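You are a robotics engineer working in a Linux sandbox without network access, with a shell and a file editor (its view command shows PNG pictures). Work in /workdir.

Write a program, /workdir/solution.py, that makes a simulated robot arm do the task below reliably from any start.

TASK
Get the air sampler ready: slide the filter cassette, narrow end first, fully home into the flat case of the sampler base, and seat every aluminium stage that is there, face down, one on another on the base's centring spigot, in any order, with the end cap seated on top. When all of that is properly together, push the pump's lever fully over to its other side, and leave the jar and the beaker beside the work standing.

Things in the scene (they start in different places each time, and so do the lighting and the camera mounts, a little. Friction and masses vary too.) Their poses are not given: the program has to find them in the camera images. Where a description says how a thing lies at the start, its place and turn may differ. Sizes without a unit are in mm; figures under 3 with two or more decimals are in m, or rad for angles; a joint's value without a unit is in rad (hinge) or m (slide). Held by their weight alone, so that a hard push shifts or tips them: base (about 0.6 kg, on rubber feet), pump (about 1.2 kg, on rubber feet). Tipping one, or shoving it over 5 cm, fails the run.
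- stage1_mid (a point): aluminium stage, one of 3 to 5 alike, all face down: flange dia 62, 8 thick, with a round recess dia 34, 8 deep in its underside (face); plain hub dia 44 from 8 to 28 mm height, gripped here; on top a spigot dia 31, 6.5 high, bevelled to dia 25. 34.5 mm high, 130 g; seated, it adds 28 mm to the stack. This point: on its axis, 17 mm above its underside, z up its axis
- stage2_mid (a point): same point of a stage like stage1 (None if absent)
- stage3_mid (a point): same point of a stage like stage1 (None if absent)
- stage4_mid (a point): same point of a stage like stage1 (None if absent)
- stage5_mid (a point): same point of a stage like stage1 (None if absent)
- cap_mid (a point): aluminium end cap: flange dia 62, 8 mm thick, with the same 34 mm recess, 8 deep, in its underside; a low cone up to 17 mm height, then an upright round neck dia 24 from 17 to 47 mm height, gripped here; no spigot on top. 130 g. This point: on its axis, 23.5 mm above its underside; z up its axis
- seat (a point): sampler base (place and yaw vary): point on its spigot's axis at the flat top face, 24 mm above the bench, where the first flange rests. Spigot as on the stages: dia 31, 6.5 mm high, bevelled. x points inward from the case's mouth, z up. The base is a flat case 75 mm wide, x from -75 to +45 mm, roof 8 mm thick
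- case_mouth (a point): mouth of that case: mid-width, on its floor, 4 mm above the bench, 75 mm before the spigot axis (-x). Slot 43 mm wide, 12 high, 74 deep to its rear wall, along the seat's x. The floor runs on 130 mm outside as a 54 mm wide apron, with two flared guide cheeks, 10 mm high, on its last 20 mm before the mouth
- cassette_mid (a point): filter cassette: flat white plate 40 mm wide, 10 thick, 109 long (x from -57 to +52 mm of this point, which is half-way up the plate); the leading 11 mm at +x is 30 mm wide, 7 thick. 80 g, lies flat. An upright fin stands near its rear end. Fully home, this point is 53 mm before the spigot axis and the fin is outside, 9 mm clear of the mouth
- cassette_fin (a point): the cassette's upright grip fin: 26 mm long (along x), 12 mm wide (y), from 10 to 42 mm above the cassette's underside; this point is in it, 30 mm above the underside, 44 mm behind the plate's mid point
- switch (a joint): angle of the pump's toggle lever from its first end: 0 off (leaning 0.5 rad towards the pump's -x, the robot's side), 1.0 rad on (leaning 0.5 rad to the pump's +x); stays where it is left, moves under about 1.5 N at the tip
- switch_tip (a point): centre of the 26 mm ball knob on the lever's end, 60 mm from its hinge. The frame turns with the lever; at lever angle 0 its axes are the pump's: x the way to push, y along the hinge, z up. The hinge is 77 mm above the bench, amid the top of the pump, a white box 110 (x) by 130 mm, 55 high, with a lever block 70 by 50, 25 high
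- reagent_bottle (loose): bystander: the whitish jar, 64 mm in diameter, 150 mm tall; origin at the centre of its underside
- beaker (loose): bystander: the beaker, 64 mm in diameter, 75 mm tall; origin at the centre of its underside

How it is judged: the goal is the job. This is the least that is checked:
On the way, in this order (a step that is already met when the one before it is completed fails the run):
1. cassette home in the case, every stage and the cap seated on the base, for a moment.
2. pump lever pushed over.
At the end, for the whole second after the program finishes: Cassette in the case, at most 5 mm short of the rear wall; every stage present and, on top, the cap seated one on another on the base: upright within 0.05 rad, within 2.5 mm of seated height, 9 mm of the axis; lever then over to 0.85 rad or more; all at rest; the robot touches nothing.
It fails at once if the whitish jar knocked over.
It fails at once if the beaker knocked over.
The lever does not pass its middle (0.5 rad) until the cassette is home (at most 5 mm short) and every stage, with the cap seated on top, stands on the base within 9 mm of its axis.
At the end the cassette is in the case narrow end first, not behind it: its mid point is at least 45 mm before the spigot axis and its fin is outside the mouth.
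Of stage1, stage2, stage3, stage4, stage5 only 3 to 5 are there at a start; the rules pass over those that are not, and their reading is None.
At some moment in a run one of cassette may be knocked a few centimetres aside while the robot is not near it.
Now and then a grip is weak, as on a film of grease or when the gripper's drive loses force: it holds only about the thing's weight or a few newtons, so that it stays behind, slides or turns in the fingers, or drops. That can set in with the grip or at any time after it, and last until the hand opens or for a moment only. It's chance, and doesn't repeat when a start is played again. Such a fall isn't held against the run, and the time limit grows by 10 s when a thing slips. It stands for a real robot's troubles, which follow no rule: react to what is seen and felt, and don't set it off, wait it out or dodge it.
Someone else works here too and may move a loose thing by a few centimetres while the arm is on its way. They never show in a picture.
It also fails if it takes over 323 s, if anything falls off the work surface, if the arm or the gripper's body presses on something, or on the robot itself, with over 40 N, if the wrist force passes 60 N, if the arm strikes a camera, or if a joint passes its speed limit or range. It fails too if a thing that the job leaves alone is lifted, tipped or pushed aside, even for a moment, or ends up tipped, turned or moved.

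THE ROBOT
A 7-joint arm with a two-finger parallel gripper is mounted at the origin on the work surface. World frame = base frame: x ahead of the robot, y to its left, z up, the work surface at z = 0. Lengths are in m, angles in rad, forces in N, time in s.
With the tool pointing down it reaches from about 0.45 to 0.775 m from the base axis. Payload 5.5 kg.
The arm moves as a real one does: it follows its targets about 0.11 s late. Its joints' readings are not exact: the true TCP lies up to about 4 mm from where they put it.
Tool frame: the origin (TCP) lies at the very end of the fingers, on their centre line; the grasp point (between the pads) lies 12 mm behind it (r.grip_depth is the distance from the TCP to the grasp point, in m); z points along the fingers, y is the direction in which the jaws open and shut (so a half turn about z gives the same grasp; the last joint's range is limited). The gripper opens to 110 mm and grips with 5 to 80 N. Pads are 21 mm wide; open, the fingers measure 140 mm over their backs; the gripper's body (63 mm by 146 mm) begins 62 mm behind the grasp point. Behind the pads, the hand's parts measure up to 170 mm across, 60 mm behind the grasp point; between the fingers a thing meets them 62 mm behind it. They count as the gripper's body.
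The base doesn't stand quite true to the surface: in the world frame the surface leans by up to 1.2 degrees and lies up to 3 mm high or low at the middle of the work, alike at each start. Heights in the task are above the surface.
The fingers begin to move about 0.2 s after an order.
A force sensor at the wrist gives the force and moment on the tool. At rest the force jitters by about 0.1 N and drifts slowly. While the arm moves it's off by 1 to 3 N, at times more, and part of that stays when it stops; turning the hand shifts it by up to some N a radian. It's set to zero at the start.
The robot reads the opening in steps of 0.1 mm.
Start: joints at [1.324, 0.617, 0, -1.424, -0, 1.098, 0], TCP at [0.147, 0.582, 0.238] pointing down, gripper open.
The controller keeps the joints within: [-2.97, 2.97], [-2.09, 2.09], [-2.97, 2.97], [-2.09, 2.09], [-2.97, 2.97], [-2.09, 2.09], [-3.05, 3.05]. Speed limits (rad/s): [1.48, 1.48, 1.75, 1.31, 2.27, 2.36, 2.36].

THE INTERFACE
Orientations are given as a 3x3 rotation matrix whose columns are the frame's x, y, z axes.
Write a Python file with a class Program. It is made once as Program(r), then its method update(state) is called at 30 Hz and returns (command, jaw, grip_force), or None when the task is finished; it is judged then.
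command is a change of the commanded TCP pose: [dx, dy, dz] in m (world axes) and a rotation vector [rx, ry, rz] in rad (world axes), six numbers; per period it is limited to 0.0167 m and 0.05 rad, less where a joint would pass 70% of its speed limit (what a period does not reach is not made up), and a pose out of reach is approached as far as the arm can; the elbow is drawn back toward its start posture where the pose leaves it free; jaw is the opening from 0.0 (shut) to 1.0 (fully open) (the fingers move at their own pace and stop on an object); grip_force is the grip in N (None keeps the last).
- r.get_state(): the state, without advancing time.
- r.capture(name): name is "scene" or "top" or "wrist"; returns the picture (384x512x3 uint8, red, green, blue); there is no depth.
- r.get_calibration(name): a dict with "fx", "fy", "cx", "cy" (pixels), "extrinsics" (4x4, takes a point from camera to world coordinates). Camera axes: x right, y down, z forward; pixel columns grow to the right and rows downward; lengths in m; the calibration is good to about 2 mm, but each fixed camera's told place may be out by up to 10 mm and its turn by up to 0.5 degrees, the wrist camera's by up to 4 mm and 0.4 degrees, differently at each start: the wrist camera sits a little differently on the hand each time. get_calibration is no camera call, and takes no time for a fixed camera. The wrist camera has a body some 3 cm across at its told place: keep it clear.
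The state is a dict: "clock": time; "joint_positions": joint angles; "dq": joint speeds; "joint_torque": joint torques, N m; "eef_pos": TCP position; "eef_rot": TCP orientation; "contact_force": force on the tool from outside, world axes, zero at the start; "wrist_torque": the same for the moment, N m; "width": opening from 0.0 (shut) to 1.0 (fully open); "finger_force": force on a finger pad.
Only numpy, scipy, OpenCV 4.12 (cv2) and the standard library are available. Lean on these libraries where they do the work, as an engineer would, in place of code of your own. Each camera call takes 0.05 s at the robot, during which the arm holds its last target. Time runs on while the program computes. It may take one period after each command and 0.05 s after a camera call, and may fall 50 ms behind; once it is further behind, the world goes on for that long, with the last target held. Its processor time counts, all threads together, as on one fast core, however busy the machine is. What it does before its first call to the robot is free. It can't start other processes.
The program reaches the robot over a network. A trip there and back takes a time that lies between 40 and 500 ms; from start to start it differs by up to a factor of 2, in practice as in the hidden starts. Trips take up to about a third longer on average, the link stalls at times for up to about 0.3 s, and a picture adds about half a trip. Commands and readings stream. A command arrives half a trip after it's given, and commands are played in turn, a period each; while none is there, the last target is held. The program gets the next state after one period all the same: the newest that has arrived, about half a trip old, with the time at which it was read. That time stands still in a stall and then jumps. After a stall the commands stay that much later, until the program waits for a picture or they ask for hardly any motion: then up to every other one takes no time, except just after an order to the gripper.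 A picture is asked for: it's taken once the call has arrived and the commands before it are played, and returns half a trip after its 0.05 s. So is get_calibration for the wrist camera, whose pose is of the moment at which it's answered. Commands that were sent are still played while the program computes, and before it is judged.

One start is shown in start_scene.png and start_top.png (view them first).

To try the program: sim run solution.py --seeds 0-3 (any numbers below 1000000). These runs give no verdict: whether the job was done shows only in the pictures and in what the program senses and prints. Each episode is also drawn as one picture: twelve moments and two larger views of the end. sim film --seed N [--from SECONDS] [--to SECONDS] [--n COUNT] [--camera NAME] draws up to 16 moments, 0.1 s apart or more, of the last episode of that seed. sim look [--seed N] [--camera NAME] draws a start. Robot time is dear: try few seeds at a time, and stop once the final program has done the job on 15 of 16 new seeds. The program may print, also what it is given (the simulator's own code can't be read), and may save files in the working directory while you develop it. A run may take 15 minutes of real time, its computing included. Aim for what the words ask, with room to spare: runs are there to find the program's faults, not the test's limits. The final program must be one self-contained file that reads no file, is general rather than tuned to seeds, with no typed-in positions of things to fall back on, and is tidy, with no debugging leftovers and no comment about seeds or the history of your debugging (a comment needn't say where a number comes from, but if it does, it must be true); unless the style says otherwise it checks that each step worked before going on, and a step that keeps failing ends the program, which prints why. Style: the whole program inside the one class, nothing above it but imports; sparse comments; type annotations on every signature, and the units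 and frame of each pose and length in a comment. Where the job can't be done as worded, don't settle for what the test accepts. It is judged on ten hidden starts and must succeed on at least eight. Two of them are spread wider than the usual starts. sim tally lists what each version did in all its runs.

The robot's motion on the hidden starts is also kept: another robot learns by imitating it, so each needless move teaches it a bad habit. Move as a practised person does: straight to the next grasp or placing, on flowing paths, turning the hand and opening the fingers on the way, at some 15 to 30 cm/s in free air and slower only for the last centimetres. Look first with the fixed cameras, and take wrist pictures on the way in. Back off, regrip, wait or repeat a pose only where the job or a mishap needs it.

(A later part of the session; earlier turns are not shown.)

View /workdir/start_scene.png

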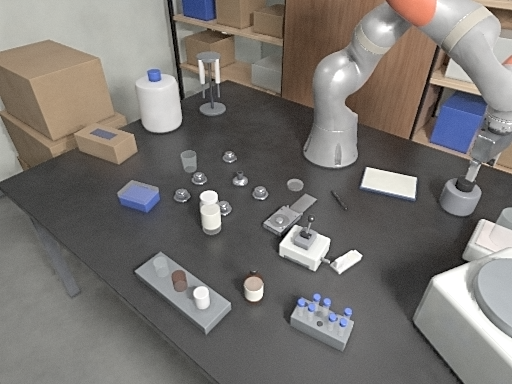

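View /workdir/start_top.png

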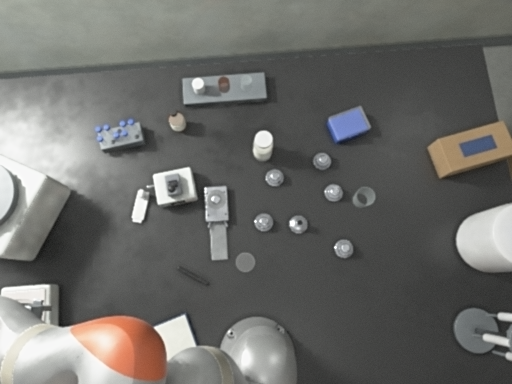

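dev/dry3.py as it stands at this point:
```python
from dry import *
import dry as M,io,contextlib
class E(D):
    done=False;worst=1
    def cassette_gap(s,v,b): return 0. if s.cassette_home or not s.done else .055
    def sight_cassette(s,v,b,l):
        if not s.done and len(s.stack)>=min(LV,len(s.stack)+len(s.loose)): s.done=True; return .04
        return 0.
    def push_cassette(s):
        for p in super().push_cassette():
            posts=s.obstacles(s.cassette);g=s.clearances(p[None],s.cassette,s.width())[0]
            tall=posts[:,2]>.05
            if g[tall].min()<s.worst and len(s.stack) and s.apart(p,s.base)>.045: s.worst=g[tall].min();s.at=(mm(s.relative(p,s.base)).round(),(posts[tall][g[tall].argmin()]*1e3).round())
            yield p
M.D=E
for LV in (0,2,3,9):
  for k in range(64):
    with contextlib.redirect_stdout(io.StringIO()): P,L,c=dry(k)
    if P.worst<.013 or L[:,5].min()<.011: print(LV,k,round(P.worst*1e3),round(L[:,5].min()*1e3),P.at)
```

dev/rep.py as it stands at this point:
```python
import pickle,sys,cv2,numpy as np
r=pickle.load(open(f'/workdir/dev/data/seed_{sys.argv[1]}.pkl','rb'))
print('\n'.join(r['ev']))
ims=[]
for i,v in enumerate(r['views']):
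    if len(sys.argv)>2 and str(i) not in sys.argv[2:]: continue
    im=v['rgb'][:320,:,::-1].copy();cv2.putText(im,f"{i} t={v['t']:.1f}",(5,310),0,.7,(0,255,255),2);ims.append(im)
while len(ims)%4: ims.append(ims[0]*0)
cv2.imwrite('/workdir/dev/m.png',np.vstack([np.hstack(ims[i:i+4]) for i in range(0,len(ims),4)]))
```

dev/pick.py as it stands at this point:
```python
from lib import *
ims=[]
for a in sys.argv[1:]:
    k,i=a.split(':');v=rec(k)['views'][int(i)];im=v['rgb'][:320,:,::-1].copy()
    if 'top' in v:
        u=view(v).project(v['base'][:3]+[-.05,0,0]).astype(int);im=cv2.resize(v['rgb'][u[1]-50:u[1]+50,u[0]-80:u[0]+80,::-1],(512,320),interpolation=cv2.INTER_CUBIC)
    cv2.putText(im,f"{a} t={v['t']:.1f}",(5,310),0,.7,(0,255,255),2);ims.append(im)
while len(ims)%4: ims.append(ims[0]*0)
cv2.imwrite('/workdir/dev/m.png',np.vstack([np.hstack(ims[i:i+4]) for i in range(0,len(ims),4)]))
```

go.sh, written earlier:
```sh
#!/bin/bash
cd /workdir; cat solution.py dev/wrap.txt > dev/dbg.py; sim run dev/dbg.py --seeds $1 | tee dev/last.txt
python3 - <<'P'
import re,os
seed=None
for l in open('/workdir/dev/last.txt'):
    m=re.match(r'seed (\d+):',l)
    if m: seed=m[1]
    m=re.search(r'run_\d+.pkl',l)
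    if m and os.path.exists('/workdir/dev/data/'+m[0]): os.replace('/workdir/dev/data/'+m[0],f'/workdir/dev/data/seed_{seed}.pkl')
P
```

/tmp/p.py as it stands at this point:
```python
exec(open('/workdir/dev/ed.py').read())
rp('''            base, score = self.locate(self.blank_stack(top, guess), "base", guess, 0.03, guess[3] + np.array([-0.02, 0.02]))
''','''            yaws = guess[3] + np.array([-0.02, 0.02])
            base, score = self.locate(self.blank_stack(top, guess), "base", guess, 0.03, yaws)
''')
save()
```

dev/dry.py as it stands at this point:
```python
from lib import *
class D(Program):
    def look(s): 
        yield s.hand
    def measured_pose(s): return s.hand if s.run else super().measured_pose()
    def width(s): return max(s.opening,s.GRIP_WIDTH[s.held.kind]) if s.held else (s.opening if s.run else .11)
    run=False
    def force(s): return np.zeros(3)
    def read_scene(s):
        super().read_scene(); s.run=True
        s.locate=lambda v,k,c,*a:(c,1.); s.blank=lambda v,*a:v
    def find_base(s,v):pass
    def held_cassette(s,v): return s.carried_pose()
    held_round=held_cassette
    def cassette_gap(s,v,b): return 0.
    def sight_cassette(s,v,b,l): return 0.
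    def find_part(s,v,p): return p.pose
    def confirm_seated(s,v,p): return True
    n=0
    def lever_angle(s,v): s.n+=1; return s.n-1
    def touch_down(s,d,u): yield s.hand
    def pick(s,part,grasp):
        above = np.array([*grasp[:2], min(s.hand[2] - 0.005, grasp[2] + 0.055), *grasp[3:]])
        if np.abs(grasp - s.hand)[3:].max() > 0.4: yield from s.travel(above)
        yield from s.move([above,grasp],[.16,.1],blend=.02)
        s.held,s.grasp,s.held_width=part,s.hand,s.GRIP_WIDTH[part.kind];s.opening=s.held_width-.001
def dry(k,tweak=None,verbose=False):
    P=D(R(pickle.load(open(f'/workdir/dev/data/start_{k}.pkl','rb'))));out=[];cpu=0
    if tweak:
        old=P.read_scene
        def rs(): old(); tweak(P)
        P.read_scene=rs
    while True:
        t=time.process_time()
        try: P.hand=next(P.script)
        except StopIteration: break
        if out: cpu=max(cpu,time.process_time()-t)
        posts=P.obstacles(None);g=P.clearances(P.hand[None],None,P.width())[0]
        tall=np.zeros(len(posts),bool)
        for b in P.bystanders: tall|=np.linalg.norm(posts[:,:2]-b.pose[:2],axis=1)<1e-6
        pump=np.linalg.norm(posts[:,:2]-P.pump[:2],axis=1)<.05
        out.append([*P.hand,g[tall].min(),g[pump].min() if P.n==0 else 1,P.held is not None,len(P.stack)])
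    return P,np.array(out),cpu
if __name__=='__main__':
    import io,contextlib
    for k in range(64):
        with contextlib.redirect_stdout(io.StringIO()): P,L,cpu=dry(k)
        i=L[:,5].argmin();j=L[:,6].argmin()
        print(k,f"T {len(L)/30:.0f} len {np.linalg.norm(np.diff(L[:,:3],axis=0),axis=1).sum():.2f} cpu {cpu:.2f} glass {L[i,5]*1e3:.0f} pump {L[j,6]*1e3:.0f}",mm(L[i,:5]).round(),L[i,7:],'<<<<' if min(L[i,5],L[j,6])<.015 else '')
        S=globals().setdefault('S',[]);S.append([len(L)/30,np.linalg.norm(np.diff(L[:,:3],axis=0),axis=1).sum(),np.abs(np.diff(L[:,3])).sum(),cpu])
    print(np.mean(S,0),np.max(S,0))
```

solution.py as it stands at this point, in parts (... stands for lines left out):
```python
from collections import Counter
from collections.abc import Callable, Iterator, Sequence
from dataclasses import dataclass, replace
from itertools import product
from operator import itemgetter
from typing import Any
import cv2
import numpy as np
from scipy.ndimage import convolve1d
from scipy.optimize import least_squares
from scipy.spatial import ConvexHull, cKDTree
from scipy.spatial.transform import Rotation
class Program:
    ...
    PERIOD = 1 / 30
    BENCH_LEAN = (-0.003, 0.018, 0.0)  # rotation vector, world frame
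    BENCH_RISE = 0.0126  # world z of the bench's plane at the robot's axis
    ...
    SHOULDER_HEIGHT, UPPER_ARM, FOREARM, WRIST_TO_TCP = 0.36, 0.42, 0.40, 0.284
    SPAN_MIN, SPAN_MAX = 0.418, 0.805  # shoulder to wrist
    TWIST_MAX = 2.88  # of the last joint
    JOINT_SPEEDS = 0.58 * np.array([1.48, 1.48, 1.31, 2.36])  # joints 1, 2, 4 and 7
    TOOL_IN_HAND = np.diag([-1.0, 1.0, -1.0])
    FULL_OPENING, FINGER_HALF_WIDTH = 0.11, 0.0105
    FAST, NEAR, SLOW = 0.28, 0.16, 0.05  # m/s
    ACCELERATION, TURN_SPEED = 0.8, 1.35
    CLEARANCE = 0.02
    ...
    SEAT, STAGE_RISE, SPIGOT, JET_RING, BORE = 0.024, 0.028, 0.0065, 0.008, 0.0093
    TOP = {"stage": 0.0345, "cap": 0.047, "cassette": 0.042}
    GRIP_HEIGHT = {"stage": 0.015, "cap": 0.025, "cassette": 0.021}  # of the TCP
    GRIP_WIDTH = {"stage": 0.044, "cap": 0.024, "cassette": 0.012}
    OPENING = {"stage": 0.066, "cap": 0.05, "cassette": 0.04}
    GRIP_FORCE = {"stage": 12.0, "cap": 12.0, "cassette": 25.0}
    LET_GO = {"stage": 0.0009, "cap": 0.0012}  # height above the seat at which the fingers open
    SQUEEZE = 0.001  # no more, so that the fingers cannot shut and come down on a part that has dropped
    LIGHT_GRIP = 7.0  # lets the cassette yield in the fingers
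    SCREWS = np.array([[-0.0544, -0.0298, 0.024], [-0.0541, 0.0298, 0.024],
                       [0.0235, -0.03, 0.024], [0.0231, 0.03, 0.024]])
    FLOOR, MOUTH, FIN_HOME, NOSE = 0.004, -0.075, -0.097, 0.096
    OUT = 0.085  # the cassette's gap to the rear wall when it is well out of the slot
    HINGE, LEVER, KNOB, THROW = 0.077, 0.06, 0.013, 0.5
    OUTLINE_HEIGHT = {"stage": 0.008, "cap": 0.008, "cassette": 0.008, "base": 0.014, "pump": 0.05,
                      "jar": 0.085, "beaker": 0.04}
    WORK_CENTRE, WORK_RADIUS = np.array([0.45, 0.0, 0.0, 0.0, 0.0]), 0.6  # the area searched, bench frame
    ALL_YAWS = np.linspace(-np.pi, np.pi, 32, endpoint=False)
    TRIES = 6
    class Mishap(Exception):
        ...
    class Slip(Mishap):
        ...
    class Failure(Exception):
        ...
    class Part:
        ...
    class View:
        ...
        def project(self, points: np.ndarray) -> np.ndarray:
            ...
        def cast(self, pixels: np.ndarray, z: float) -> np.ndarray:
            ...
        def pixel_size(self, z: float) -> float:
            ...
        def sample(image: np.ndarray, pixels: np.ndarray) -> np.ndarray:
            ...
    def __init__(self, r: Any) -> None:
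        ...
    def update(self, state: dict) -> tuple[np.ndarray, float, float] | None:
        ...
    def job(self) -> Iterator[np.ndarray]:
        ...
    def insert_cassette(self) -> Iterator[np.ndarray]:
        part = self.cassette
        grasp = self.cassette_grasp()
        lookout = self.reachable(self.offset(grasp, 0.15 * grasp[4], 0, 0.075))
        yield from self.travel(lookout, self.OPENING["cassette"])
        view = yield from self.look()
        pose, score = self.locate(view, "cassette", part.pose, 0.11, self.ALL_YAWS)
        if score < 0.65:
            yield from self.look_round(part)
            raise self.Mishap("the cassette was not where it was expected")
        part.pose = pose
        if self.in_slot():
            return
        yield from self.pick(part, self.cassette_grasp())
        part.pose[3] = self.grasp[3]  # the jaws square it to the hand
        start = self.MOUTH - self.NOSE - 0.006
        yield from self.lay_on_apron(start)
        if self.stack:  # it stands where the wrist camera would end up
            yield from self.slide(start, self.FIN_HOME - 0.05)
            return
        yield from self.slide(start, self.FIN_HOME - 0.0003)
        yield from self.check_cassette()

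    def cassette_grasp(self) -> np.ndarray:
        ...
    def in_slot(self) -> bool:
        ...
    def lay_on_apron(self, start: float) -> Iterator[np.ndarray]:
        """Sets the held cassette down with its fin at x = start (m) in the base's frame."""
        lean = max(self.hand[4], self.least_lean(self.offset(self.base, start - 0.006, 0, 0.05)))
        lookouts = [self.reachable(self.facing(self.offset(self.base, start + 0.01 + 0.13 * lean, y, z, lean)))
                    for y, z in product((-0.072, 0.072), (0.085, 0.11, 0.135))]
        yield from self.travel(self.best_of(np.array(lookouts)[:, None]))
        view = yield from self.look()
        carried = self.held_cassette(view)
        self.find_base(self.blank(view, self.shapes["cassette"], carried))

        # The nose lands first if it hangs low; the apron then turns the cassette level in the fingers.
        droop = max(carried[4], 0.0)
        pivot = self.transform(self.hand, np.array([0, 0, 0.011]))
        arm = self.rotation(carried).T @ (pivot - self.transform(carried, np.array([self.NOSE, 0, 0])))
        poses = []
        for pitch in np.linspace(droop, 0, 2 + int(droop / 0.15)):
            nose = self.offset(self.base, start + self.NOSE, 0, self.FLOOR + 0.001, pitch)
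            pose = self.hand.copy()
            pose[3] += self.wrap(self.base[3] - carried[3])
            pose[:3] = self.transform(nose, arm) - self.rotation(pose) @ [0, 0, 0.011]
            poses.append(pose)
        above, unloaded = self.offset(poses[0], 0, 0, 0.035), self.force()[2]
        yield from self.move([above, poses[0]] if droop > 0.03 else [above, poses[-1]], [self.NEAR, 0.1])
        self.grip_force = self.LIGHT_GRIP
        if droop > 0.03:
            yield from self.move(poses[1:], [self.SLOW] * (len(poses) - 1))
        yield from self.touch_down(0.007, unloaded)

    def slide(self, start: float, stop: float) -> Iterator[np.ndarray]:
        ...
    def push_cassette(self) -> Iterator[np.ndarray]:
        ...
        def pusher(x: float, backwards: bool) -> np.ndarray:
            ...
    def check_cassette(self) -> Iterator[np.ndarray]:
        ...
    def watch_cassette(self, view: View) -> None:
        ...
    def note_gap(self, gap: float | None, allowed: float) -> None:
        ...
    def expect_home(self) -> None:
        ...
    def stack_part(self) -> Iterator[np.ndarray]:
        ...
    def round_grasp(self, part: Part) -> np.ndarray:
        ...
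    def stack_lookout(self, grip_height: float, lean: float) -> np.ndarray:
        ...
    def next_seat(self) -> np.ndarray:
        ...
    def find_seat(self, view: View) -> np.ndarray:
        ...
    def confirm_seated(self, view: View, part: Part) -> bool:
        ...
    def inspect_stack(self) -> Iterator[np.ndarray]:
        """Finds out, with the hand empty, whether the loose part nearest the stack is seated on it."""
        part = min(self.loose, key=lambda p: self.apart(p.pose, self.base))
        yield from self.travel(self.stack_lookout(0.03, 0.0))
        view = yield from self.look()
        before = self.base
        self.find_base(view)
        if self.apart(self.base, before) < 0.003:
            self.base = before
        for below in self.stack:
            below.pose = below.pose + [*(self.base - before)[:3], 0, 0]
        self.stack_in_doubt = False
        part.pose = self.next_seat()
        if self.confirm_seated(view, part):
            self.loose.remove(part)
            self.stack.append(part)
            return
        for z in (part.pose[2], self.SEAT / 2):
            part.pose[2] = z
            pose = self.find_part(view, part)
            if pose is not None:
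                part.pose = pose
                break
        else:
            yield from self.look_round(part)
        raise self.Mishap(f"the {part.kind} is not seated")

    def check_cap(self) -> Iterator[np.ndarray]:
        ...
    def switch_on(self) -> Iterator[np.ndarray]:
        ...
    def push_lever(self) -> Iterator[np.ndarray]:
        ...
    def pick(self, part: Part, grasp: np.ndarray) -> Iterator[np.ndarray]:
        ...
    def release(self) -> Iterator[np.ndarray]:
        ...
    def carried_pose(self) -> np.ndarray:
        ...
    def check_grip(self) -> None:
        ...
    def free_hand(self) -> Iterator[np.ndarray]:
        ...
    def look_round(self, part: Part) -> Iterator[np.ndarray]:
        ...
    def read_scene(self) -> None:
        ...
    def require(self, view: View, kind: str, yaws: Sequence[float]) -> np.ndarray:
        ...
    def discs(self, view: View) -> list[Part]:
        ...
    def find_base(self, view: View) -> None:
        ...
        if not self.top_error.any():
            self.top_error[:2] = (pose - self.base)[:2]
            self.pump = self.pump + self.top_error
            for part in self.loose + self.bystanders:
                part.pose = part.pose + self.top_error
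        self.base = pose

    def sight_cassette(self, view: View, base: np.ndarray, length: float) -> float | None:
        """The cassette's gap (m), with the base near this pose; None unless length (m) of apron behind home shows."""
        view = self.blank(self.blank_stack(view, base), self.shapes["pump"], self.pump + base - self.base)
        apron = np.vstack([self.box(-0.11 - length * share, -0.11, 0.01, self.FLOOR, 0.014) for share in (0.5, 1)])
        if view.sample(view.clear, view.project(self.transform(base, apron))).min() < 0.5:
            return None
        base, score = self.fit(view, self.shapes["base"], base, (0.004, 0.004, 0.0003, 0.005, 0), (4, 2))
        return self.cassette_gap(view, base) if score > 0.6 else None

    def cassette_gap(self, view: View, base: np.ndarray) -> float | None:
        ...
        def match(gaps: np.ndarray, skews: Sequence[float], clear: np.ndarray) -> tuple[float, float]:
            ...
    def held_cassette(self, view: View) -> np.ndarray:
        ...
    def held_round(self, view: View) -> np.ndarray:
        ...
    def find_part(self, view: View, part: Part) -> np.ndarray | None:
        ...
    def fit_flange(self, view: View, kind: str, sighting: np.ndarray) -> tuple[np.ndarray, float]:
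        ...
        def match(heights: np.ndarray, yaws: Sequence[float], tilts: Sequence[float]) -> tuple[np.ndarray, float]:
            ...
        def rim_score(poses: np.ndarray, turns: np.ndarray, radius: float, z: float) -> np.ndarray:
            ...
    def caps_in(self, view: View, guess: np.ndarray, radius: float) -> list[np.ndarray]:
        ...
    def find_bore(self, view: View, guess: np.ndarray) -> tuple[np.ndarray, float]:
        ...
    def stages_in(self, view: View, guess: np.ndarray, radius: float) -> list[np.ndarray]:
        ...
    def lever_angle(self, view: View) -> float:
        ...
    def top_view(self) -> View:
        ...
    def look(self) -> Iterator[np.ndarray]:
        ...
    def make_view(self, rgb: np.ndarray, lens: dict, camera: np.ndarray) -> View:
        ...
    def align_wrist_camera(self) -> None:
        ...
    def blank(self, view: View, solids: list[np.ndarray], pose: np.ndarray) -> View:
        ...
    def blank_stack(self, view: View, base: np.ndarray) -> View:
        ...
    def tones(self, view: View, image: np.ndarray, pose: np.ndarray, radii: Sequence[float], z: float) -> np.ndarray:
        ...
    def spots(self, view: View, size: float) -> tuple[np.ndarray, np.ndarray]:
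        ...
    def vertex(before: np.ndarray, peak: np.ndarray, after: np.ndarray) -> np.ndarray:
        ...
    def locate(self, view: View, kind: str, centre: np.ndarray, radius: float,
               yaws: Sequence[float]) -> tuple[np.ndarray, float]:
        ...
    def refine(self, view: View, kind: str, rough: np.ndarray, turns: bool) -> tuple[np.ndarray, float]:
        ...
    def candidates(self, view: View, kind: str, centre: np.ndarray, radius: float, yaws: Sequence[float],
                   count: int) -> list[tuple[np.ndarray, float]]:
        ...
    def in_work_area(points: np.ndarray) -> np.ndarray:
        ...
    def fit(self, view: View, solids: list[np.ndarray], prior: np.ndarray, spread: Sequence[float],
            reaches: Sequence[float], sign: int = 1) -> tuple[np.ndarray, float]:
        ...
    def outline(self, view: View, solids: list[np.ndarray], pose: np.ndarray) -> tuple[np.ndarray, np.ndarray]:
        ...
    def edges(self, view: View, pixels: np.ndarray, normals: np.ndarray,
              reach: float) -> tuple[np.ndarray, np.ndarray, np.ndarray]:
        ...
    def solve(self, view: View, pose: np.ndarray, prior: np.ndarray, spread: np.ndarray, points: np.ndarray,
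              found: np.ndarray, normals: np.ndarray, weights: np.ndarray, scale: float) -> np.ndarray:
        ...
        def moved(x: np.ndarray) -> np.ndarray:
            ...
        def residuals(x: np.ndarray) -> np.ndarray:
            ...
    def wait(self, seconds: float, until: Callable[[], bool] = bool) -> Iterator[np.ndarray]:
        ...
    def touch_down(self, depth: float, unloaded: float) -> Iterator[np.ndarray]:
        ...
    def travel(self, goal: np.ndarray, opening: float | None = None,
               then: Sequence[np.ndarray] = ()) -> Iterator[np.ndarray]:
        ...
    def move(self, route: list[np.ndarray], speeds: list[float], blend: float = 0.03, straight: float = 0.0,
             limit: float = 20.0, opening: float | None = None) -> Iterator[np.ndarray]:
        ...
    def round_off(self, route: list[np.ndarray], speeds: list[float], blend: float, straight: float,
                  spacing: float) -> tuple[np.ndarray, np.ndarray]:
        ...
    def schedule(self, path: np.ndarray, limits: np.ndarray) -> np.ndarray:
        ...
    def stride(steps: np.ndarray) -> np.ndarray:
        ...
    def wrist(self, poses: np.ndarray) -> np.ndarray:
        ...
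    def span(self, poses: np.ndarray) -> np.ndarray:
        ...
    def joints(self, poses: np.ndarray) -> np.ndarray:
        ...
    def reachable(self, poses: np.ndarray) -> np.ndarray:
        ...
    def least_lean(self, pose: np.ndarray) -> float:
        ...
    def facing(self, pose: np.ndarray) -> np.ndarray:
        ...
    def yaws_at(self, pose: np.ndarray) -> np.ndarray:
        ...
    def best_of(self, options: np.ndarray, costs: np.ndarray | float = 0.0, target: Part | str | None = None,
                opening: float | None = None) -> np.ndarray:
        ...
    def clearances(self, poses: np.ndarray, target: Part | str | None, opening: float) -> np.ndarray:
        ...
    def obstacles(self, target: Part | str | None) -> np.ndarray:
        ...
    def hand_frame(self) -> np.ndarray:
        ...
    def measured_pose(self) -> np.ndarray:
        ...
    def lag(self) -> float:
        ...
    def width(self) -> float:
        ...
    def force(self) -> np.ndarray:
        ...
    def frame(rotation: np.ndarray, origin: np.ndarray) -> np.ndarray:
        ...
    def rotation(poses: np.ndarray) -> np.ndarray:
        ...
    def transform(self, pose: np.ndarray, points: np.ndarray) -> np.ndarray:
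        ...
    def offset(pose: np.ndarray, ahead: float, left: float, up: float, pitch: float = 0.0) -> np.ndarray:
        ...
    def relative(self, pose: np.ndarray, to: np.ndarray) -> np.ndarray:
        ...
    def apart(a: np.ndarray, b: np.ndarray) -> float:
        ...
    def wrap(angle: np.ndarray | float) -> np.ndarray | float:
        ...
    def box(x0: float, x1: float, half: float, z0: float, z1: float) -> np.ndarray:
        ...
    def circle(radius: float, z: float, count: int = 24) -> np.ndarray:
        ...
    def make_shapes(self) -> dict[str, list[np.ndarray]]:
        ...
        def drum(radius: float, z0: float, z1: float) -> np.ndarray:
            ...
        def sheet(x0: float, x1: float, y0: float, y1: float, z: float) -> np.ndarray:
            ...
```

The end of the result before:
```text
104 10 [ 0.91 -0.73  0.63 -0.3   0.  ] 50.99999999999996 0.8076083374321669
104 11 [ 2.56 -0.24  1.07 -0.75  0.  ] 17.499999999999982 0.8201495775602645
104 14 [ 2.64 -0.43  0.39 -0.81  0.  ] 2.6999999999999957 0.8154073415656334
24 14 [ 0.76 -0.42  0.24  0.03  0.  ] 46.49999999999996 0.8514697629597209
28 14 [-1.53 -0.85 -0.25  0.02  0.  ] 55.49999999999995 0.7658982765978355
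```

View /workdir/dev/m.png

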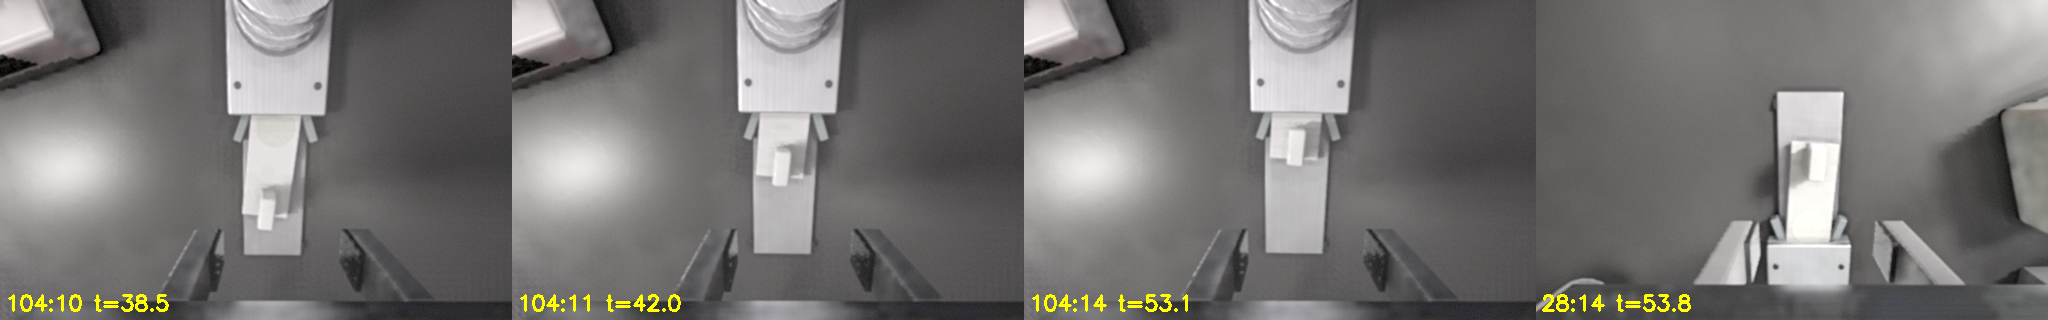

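```bash
cd /workdir && cat > /tmp/p.py <<'P'
exec(open('/workdir/dev/ed.py').read())
rp('''        view = yield from self.look()
        gap = self.cassette_gap(view, self.base)
        self.note_gap(self.OUT if gap is None else gap, -np.inf)''','''        view = yield from self.look()
        self.follow_base(view)
        gap = self.cassette_gap(view, self.base)
        self.note_gap(self.OUT if gap is None else gap, -np.inf)''')
between('''        before = self.base
        self.find_base(view)''','''        self.stack_in_doubt = False
        part.pose = self.next_seat()''','''        self.follow_base(view)
''')
rp('''    def sight_cassette(''','''    def follow_base(self, view: View) -> None:
        """Measures the base again, in case it was shoved along the bench, and moves the stack with it."""
        before = self.base
        self.find_base(view)
        self.base[2] = before[2]
        for part in self.stack:
            part.pose = part.pose + [*(self.base - before)[:3], 0, 0]

    def sight_cassette(''')
save()
P
python3 /tmp/p.py; awk 'length>120{print FILENAME": "FNR": "length}' solution.py; python3 -m pyflakes solution.py; sed -i 's/    def find_base(s,v):pass/    def find_base(s,v): s.base=s.base.copy()/' dev/dry.py; (cd dev; python3 dry3.py | wc -l); sim run solution.py --seeds 200-205 | grep -v -e drawn -e printed
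```

```text
5
seed 200: ran (51.81 s, 0.27 s of it while the program computed)
  peaks (forces smoothed over 0.04 s; joint_speed as a share of its limit): {'wrist_N': 13.49, 'joint_speed': 0.58}
    Done: cassette home, 3 stages and the cap seated, pump on
seed 201: ran (49.03 s, 0.18 s of it while the program computed)
  peaks (forces smoothed over 0.04 s; joint_speed as a share of its limit): {'wrist_N': 13.79, 'joint_speed': 0.57}; upsets: ['cassette knocked at 42.3 s']
    Done: cassette home, 3 stages and the cap seated, pump on
seed 202: ran (52.04 s, 0.72 s of it while the program computed)
  peaks (forces smoothed over 0.04 s; joint_speed as a share of its limit): {'wrist_N': 13.65, 'joint_speed': 0.58}; upsets: ['cassette knocked at 21.5 s']
    Done: cassette home, 3 stages and the cap seated, pump on
seed 203: ran (74.79 s, 0.5 s of it while the program computed)
  peaks (forces smoothed over 0.04 s; joint_speed as a share of its limit): {'wrist_N': 14.79, 'joint_speed': 0.58}; upsets: ['cassette was moved 23 mm at 3.0 s', 'cassette knocked at 24.8 s']
    stack_part: the stage slipped from the fingers
    Done: cassette home, 5 stages and the cap seated, pump on
seed 204: ran (49.13 s, 0.42 s of it while the program computed)
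  peaks (forces smoothed over 0.04 s; joint_speed as a share of its limit): {'wrist_N': 13.69, 'joint_speed': 0.58}
    Done: cassette home, 3 stages and the cap seated, pump on
seed 205: ran (60.13 s, 0.78 s of it while the program computed)
  peaks (forces smoothed over 0.04 s; joint_speed as a share of its limit): {'wrist_N': 13.36, 'joint_speed': 0.58}; upsets: ['cassette was moved 21 mm at 2.3 s', 'cassette knocked at 46.9 s']
    switch_on: the cassette is 71 mm short of home
    Done: cassette home, 3 stages and the cap seated, pump on
6 run
```

```bash
cd /workdir; sim film --seed 205 --from 46 --to 57 --n 12 --camera wrist
```

```bash
cd /workdir; sim run solution.py --seeds 206-210 | grep -v -e drawn -e printed
```

```text
picture: /workdir/pics/part_7_205.png
```

```text
seed 206: ran (67.95 s, 0.47 s of it while the program computed)
  peaks (forces smoothed over 0.04 s; joint_speed as a share of its limit): {'wrist_N': 15.0, 'joint_speed': 0.58}; upsets: ['cassette was moved 22 mm at 2.5 s', 'cassette knocked at 54.7 s']
    stack_part: the stage slipped from the fingers
    Done: cassette home, 5 stages and the cap seated, pump on
seed 207: ran (39.94 s, 0.88 s of it while the program computed)
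  peaks (forces smoothed over 0.04 s; joint_speed as a share of its limit): {'wrist_N': 13.2, 'joint_speed': 0.55}; upsets: ['cassette was moved 16 mm at 1.5 s', 'cassette knocked at 12.9 s']
    insert_cassette: the cassette is 85 mm short of home
    insert_cassette: the cassette was not where it was expected
    insert_cassette: the cassette was not where it was expected
    insert_cassette: the cassette was not where it was expected
    insert_cassette: the cassette was not where it was expected
    insert_cassette: the cassette was not where it was expected
    Stopped: insert_cassette failed 6 times: the cassette was not where it was expected
seed 208: ran (69.14 s, 0.57 s of it while the program computed)
  peaks (forces smoothed over 0.04 s; joint_speed as a share of its limit): {'wrist_N': 12.68, 'joint_speed': 0.58}; upsets: ['cassette knocked at 43.3 s']
    switch_on: the cassette is 45 mm short of home
    switch_on: the cassette is 4 mm short of home
    Done: cassette home, 3 stages and the cap seated, pump on
seed 209: ran (66.23 s, 0.54 s of it while the program computed)
  peaks (forces smoothed over 0.04 s; joint_speed as a share of its limit): {'wrist_N': 13.87, 'joint_speed': 0.57}
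    Done: cassette home, 5 stages and the cap seated, pump on
seed 210: ran (56.65 s, 0.49 s of it while the program computed)
  peaks (forces smoothed over 0.04 s; joint_speed as a share of its limit): {'wrist_N': 14.46, 'joint_speed': 0.56}; upsets: ['cassette was moved 23 mm at 2.5 s', 'cassette knocked at 22.3 s']
    Done: cassette home, 3 stages and the cap seated, pump on
5 run
```

View /workdir/pics/part_7_205.png

```bash
cd /workdir; sim film --seed 207 --from 9 --to 20 --n 16 --camera wrist; sim film --seed 208 --from 42 --to 69 --n 16 --camera wrist
```

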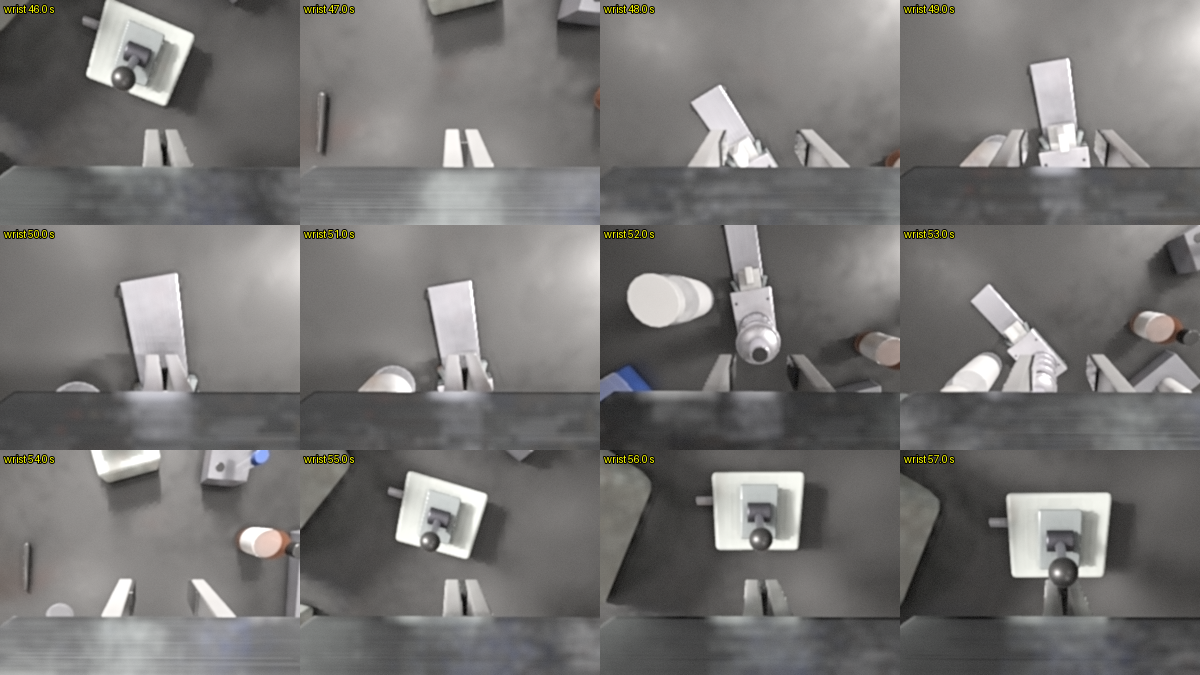

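```text
picture: /workdir/pics/part_8_207.png
picture: /workdir/pics/part_9_208.png
```

View /workdir/pics/part_8_207.png

View /workdir/pics/part_9_208.png

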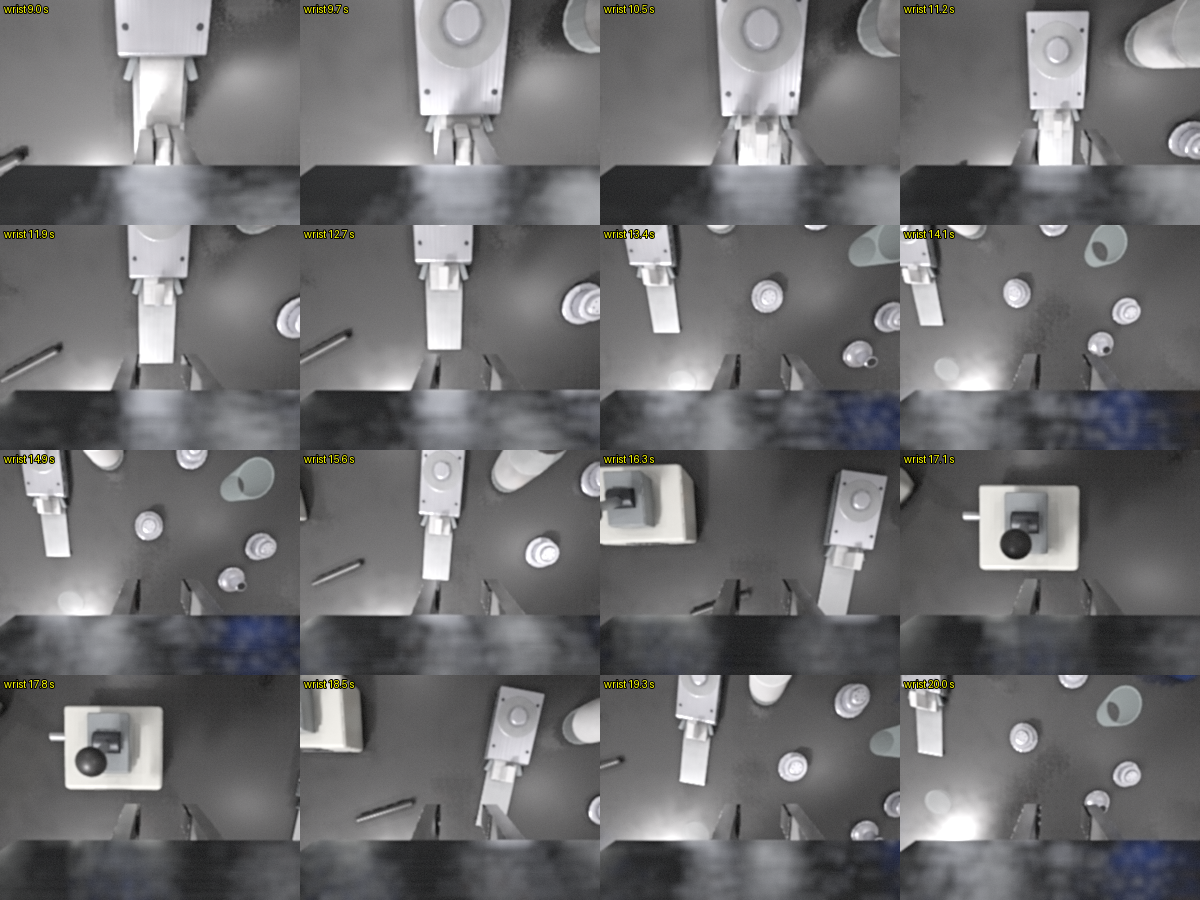

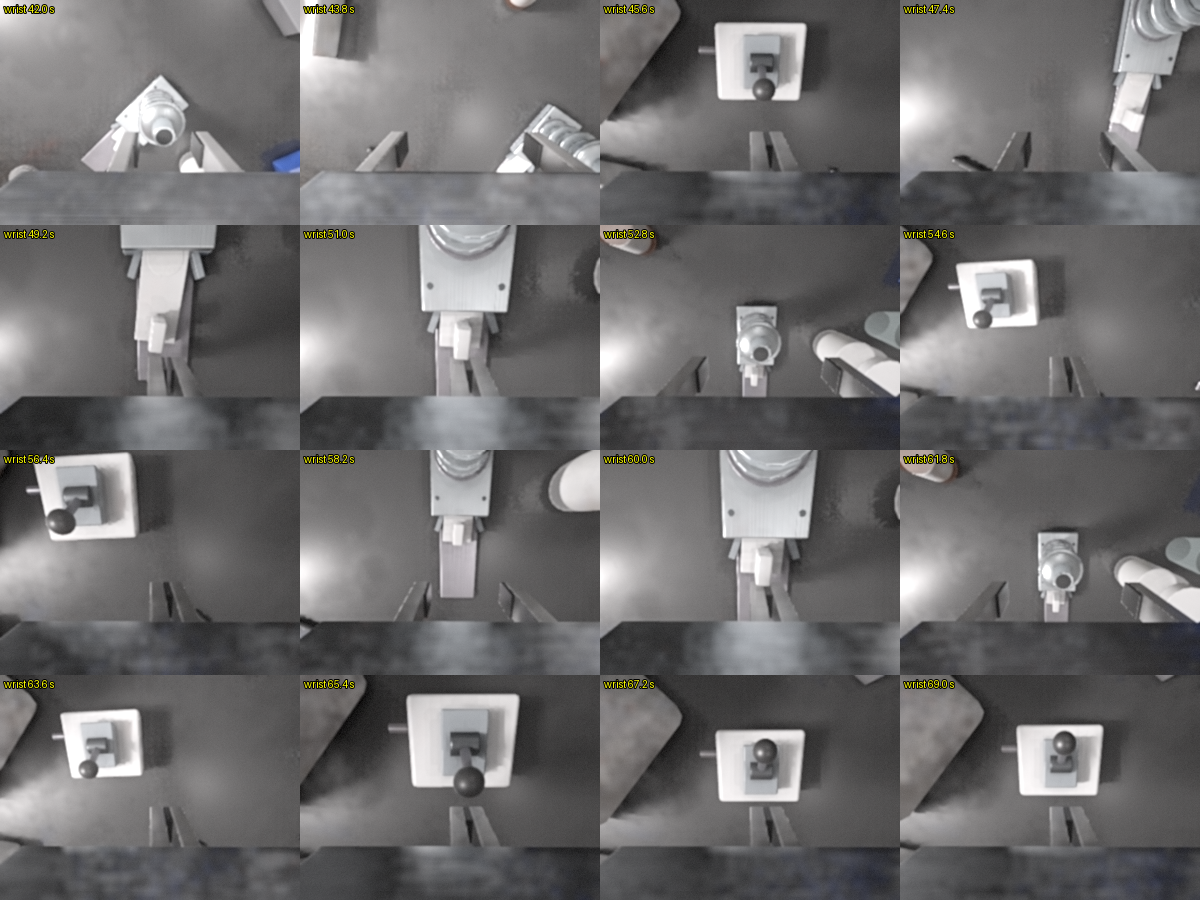

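```bash
cd /workdir; for s in 205 207 208; do dev/go.sh $s-$s | grep -v -e drawn -e run_ -e printed; python3 dev/rep.py $s | grep -e gap -e look -e top -e PUSH| cut -c1-22 | tr '\n' '|'; done
```

```text
seed 205: ran (71.19 s, 0.72 s of it while the program computed)
  peaks (forces smoothed over 0.04 s; joint_speed as a share of its limit): {'wrist_N': 26.27, 'joint_speed': 0.58}; upsets: ['cassette was moved 21 mm at 2.1 s', 'cassette knocked at 46.9 s']
    stack_part: the stage was not where it was expected
    stack_part: the stage was not where it was expected
    stack_part: the stage was not where it was expected
    stack_part: the stage was not where it was expected
    stack_part: the stage was not where it was expected
    stack_part: the stage was not where it was expected
    Stopped: stack_part failed 6 times: the stage was not where it was expected
1 run
0.1 top 0|3.0 look 1 [418.4 353.|6.2 look 2 [530.4  63.|11.1 look 3 [600.3 -23|11.1   gap -0.2|13.3 look 4 [ 478.1 -1|16.9 look 5 [617.1 -38|21.2 look 6 [696.3  34|23.5 look 7 [ 592.5 -2|27.2 look 8 [617.3 -25|31.6 look 9 [ 398.7 -4|34.8 top 10|38.5 look 11 [ 398.7 -|41.7 top 12|45.3 look 13 [ 398.7 -|48.5 top 14|52.3 look 15 [ 398.6 -|55.5 top 16|59.3 look 17 [ 398.7 -|62.5 top 18|66.2 look 19 [ 398.7 -|69.3 top 20|seed 207: ran (39.97 s, 0.92 s of it while the program computed)
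  peaks (forces smoothed over 0.04 s; joint_speed as a share of its limit): {'wrist_N': 13.15, 'joint_speed': 0.55}; upsets: ['cassette was moved 16 mm at 1.5 s', 'cassette knocked at 13.0 s']
    insert_cassette: the cassette is 85 mm short of home
    insert_cassette: the cassette was not where it was expected
    insert_cassette: the cassette was not where it was expected
    insert_cassette: the cassette was not where it was expected
    insert_cassette: the cassette was not where it was expected
    insert_cassette: the cassette was not where it was expected
    Stopped: insert_cassette failed 6 times: the cassette was not where it was expected
1 run
0.1 top 0|2.7 look 1 [342.7 323.|6.4 look 2 [450.9 135.|11.2 look 3 [544.2  66|11.2   gap None|12.3 look 4 [450.   64|14.1 top 5|17.4 look 6 [501.8 356|20.2 top 7|23.5 look 8 [503.  356|26.2 top 9|29.4 look 10 [501.7 35|32.2 top 11|35.5 look 12 [503.  35|38.3 top 13|seed 208: ran (69.16 s, 0.53 s of it while the program computed)
  peaks (forces smoothed over 0.04 s; joint_speed as a share of its limit): {'wrist_N': 12.64, 'joint_speed': 0.58}; upsets: ['cassette knocked at 43.4 s']
    switch_on: the cassette is 45 mm short of home
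    switch_on: the cassette is 4 mm short of home
    Done: cassette home, 3 stages and the cap seated, pump on
1 run
0.1 top 0|3.7 look 1 [492.5 221.|7.2 look 2 [459.4  23.|12.3 look 3 [543.5 -50|12.3   gap 0.3|14.3 look 4 [ 694.9 -1|17.4 look 5 [ 655.5 -1|17.4   gap -0.0|21.1 look 6 [ 414.8 -1|24.0 look 7 [582.6 -98|24.0   gap -0.2|28.0 look 8 [ 420.1 -2|31.4 look 9 [582.9 -98|31.4   gap -0.0|35.7 look 10 [ 531.1 -|39.5 look 11 [583.1 -9|39.5   gap 0.3|42.5 look 12 [632.  -4|42.5 top 13|45.4 look 14 [481.9 43|45.4 top 15|45.4   gap 45.5|45.4   PUSH [-142.5   |48.3 look 16 [485.3 -5|48.3   gap 45.5|52.4 look 17 [631.7 -5|52.4 top 18|52.4   gap 0.1|55.4 look 19 [482.  43|55.4 top 20|55.4   gap 3.7|55.4   PUSH [-100.7   |58.1 look 21 [485.3 -5|58.1   gap 1.5|61.4 look 22 [634.8 -4|61.4 top 23|61.4   gap 0.2|64.3 look 24 [482.  43|64.3 top 25|64.3   gap 2.9|67.6 look 26 [516.  44|67.6 top 27|67.6   gap 3.2|
```

```bash
cd /workdir/dev; python3 rep.py 205 | sed -n '16,50p' | cut -c1-120; python3 pick.py 205:9 205:10 205:11 205:7 207:3 207:4 208:20 208:25
```

View /workdir/dev/m.png

```text
11.1   locate base [685.7 -34.5   1.   -7.5   0. ] 0.84
11.1   base [686.9 -34.9   1.9  -7.5   0. ] d [ 0.   0.1 -0.7 -0.1  0. ]
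11.1   gap -0.2
13.3 look 4 [ 478.1 -130.9   79.9   37.7    0. ] lag [-0.  0.  0.]
13.3   part stage (array([ 477.9, -129.4,    0.4,    0. ,    0. ]), 'd', array([-0.2,  1.5,  0.4]))
14.5   picked [ 477.9 -129.4   15.4   37.7    0. ] 43.5
16.9 look 5 [617.1 -38.9 110.9  37.7   0. ] lag [-0.1  0.  -0. ]
16.9   held stage d [0.  0.  0.5] inhand [  0.    0.  -14.5]
16.9   locate base [686.4 -34.1   0.4  -7.7   0. ] 0.9
16.9   base [687.3 -34.5   1.4  -7.5   0. ] d [ 0.4  0.4 -0.5 -0.   0. ]
18.1   release [687.3 -34.5  40.8  37.7   0. ] F [-1.4 -0.3  9.8]
21.2 look 6 [696.3  34.9  95.4 -97.3   0. ] lag [ 0.  -0.1  0. ]
21.2   locate base [685.4 -33.8   0.7  -7.9   0. ] 0.85
21.2   base [686.4 -34.    2.5  -7.7   0. ] d [-0.9  0.5  1.1 -0.2  0. ]
21.2   seated True [ 0.4 -0.8] axis [ 0.4 -0.8] [array([ 0.5, -0.8,  0.4])]
23.5 look 7 [ 592.5 -277.4   80.   -97.3    0. ] lag [-0. -0.  0.]
23.5   part stage (array([ 590.5, -275.7,    1.8,    0. ,    0. ]), 'd', array([-2. ,  1.7,  1.9]))
24.6   picked [ 590.5 -275.7   16.8  -97.3    0. ] 43.5
27.2 look 8 [617.3 -25.7 108.4  -7.3   0. ] lag [-0.1  0.  -0. ]
27.2   held stage d [-0.5 -0.1 -0.6] inhand [ -0.5  -0.1 -15.6]
27.2   seated True [ 0.8 -0.6] axis [ 1.2 -1.4] [array([ 0.8, -0.6, -0.7])]
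28.3   release [687.7 -35.   69.9  -7.3   0. ] F [-0.2 -0.4 -1.6]
31.6 look 9 [ 398.7 -459.3   79.9   -7.3    0. ] lag [0. 0. 0.]
31.6   part stage None
34.8 top 10
34.8   MISHAP [426.1 261.6 240.   -7.3   0. ] [-0.6  1.   0.5] 66.0
34.8   release [426.1 261.6 240.   -7.3   0. ] F [-0.6  1.   0.5]
38.5 look 11 [ 398.7 -459.7   79.9   -7.3    0. ] lag [-0.  0. -0.]
38.5   part stage None
41.7 top 12
41.7   MISHAP [426.1 261.6 240.   -7.3   0. ] [0.4 0.7 0.4] 66.0
41.7   release [426.1 261.6 240.   -7.3   0. ] F [0.4 0.7 0.4]
45.3 look 13 [ 398.7 -459.8   79.9   -7.3    0. ] lag [-0.   0.1 -0. ]
45.3   part stage None
48.5 top 14
```

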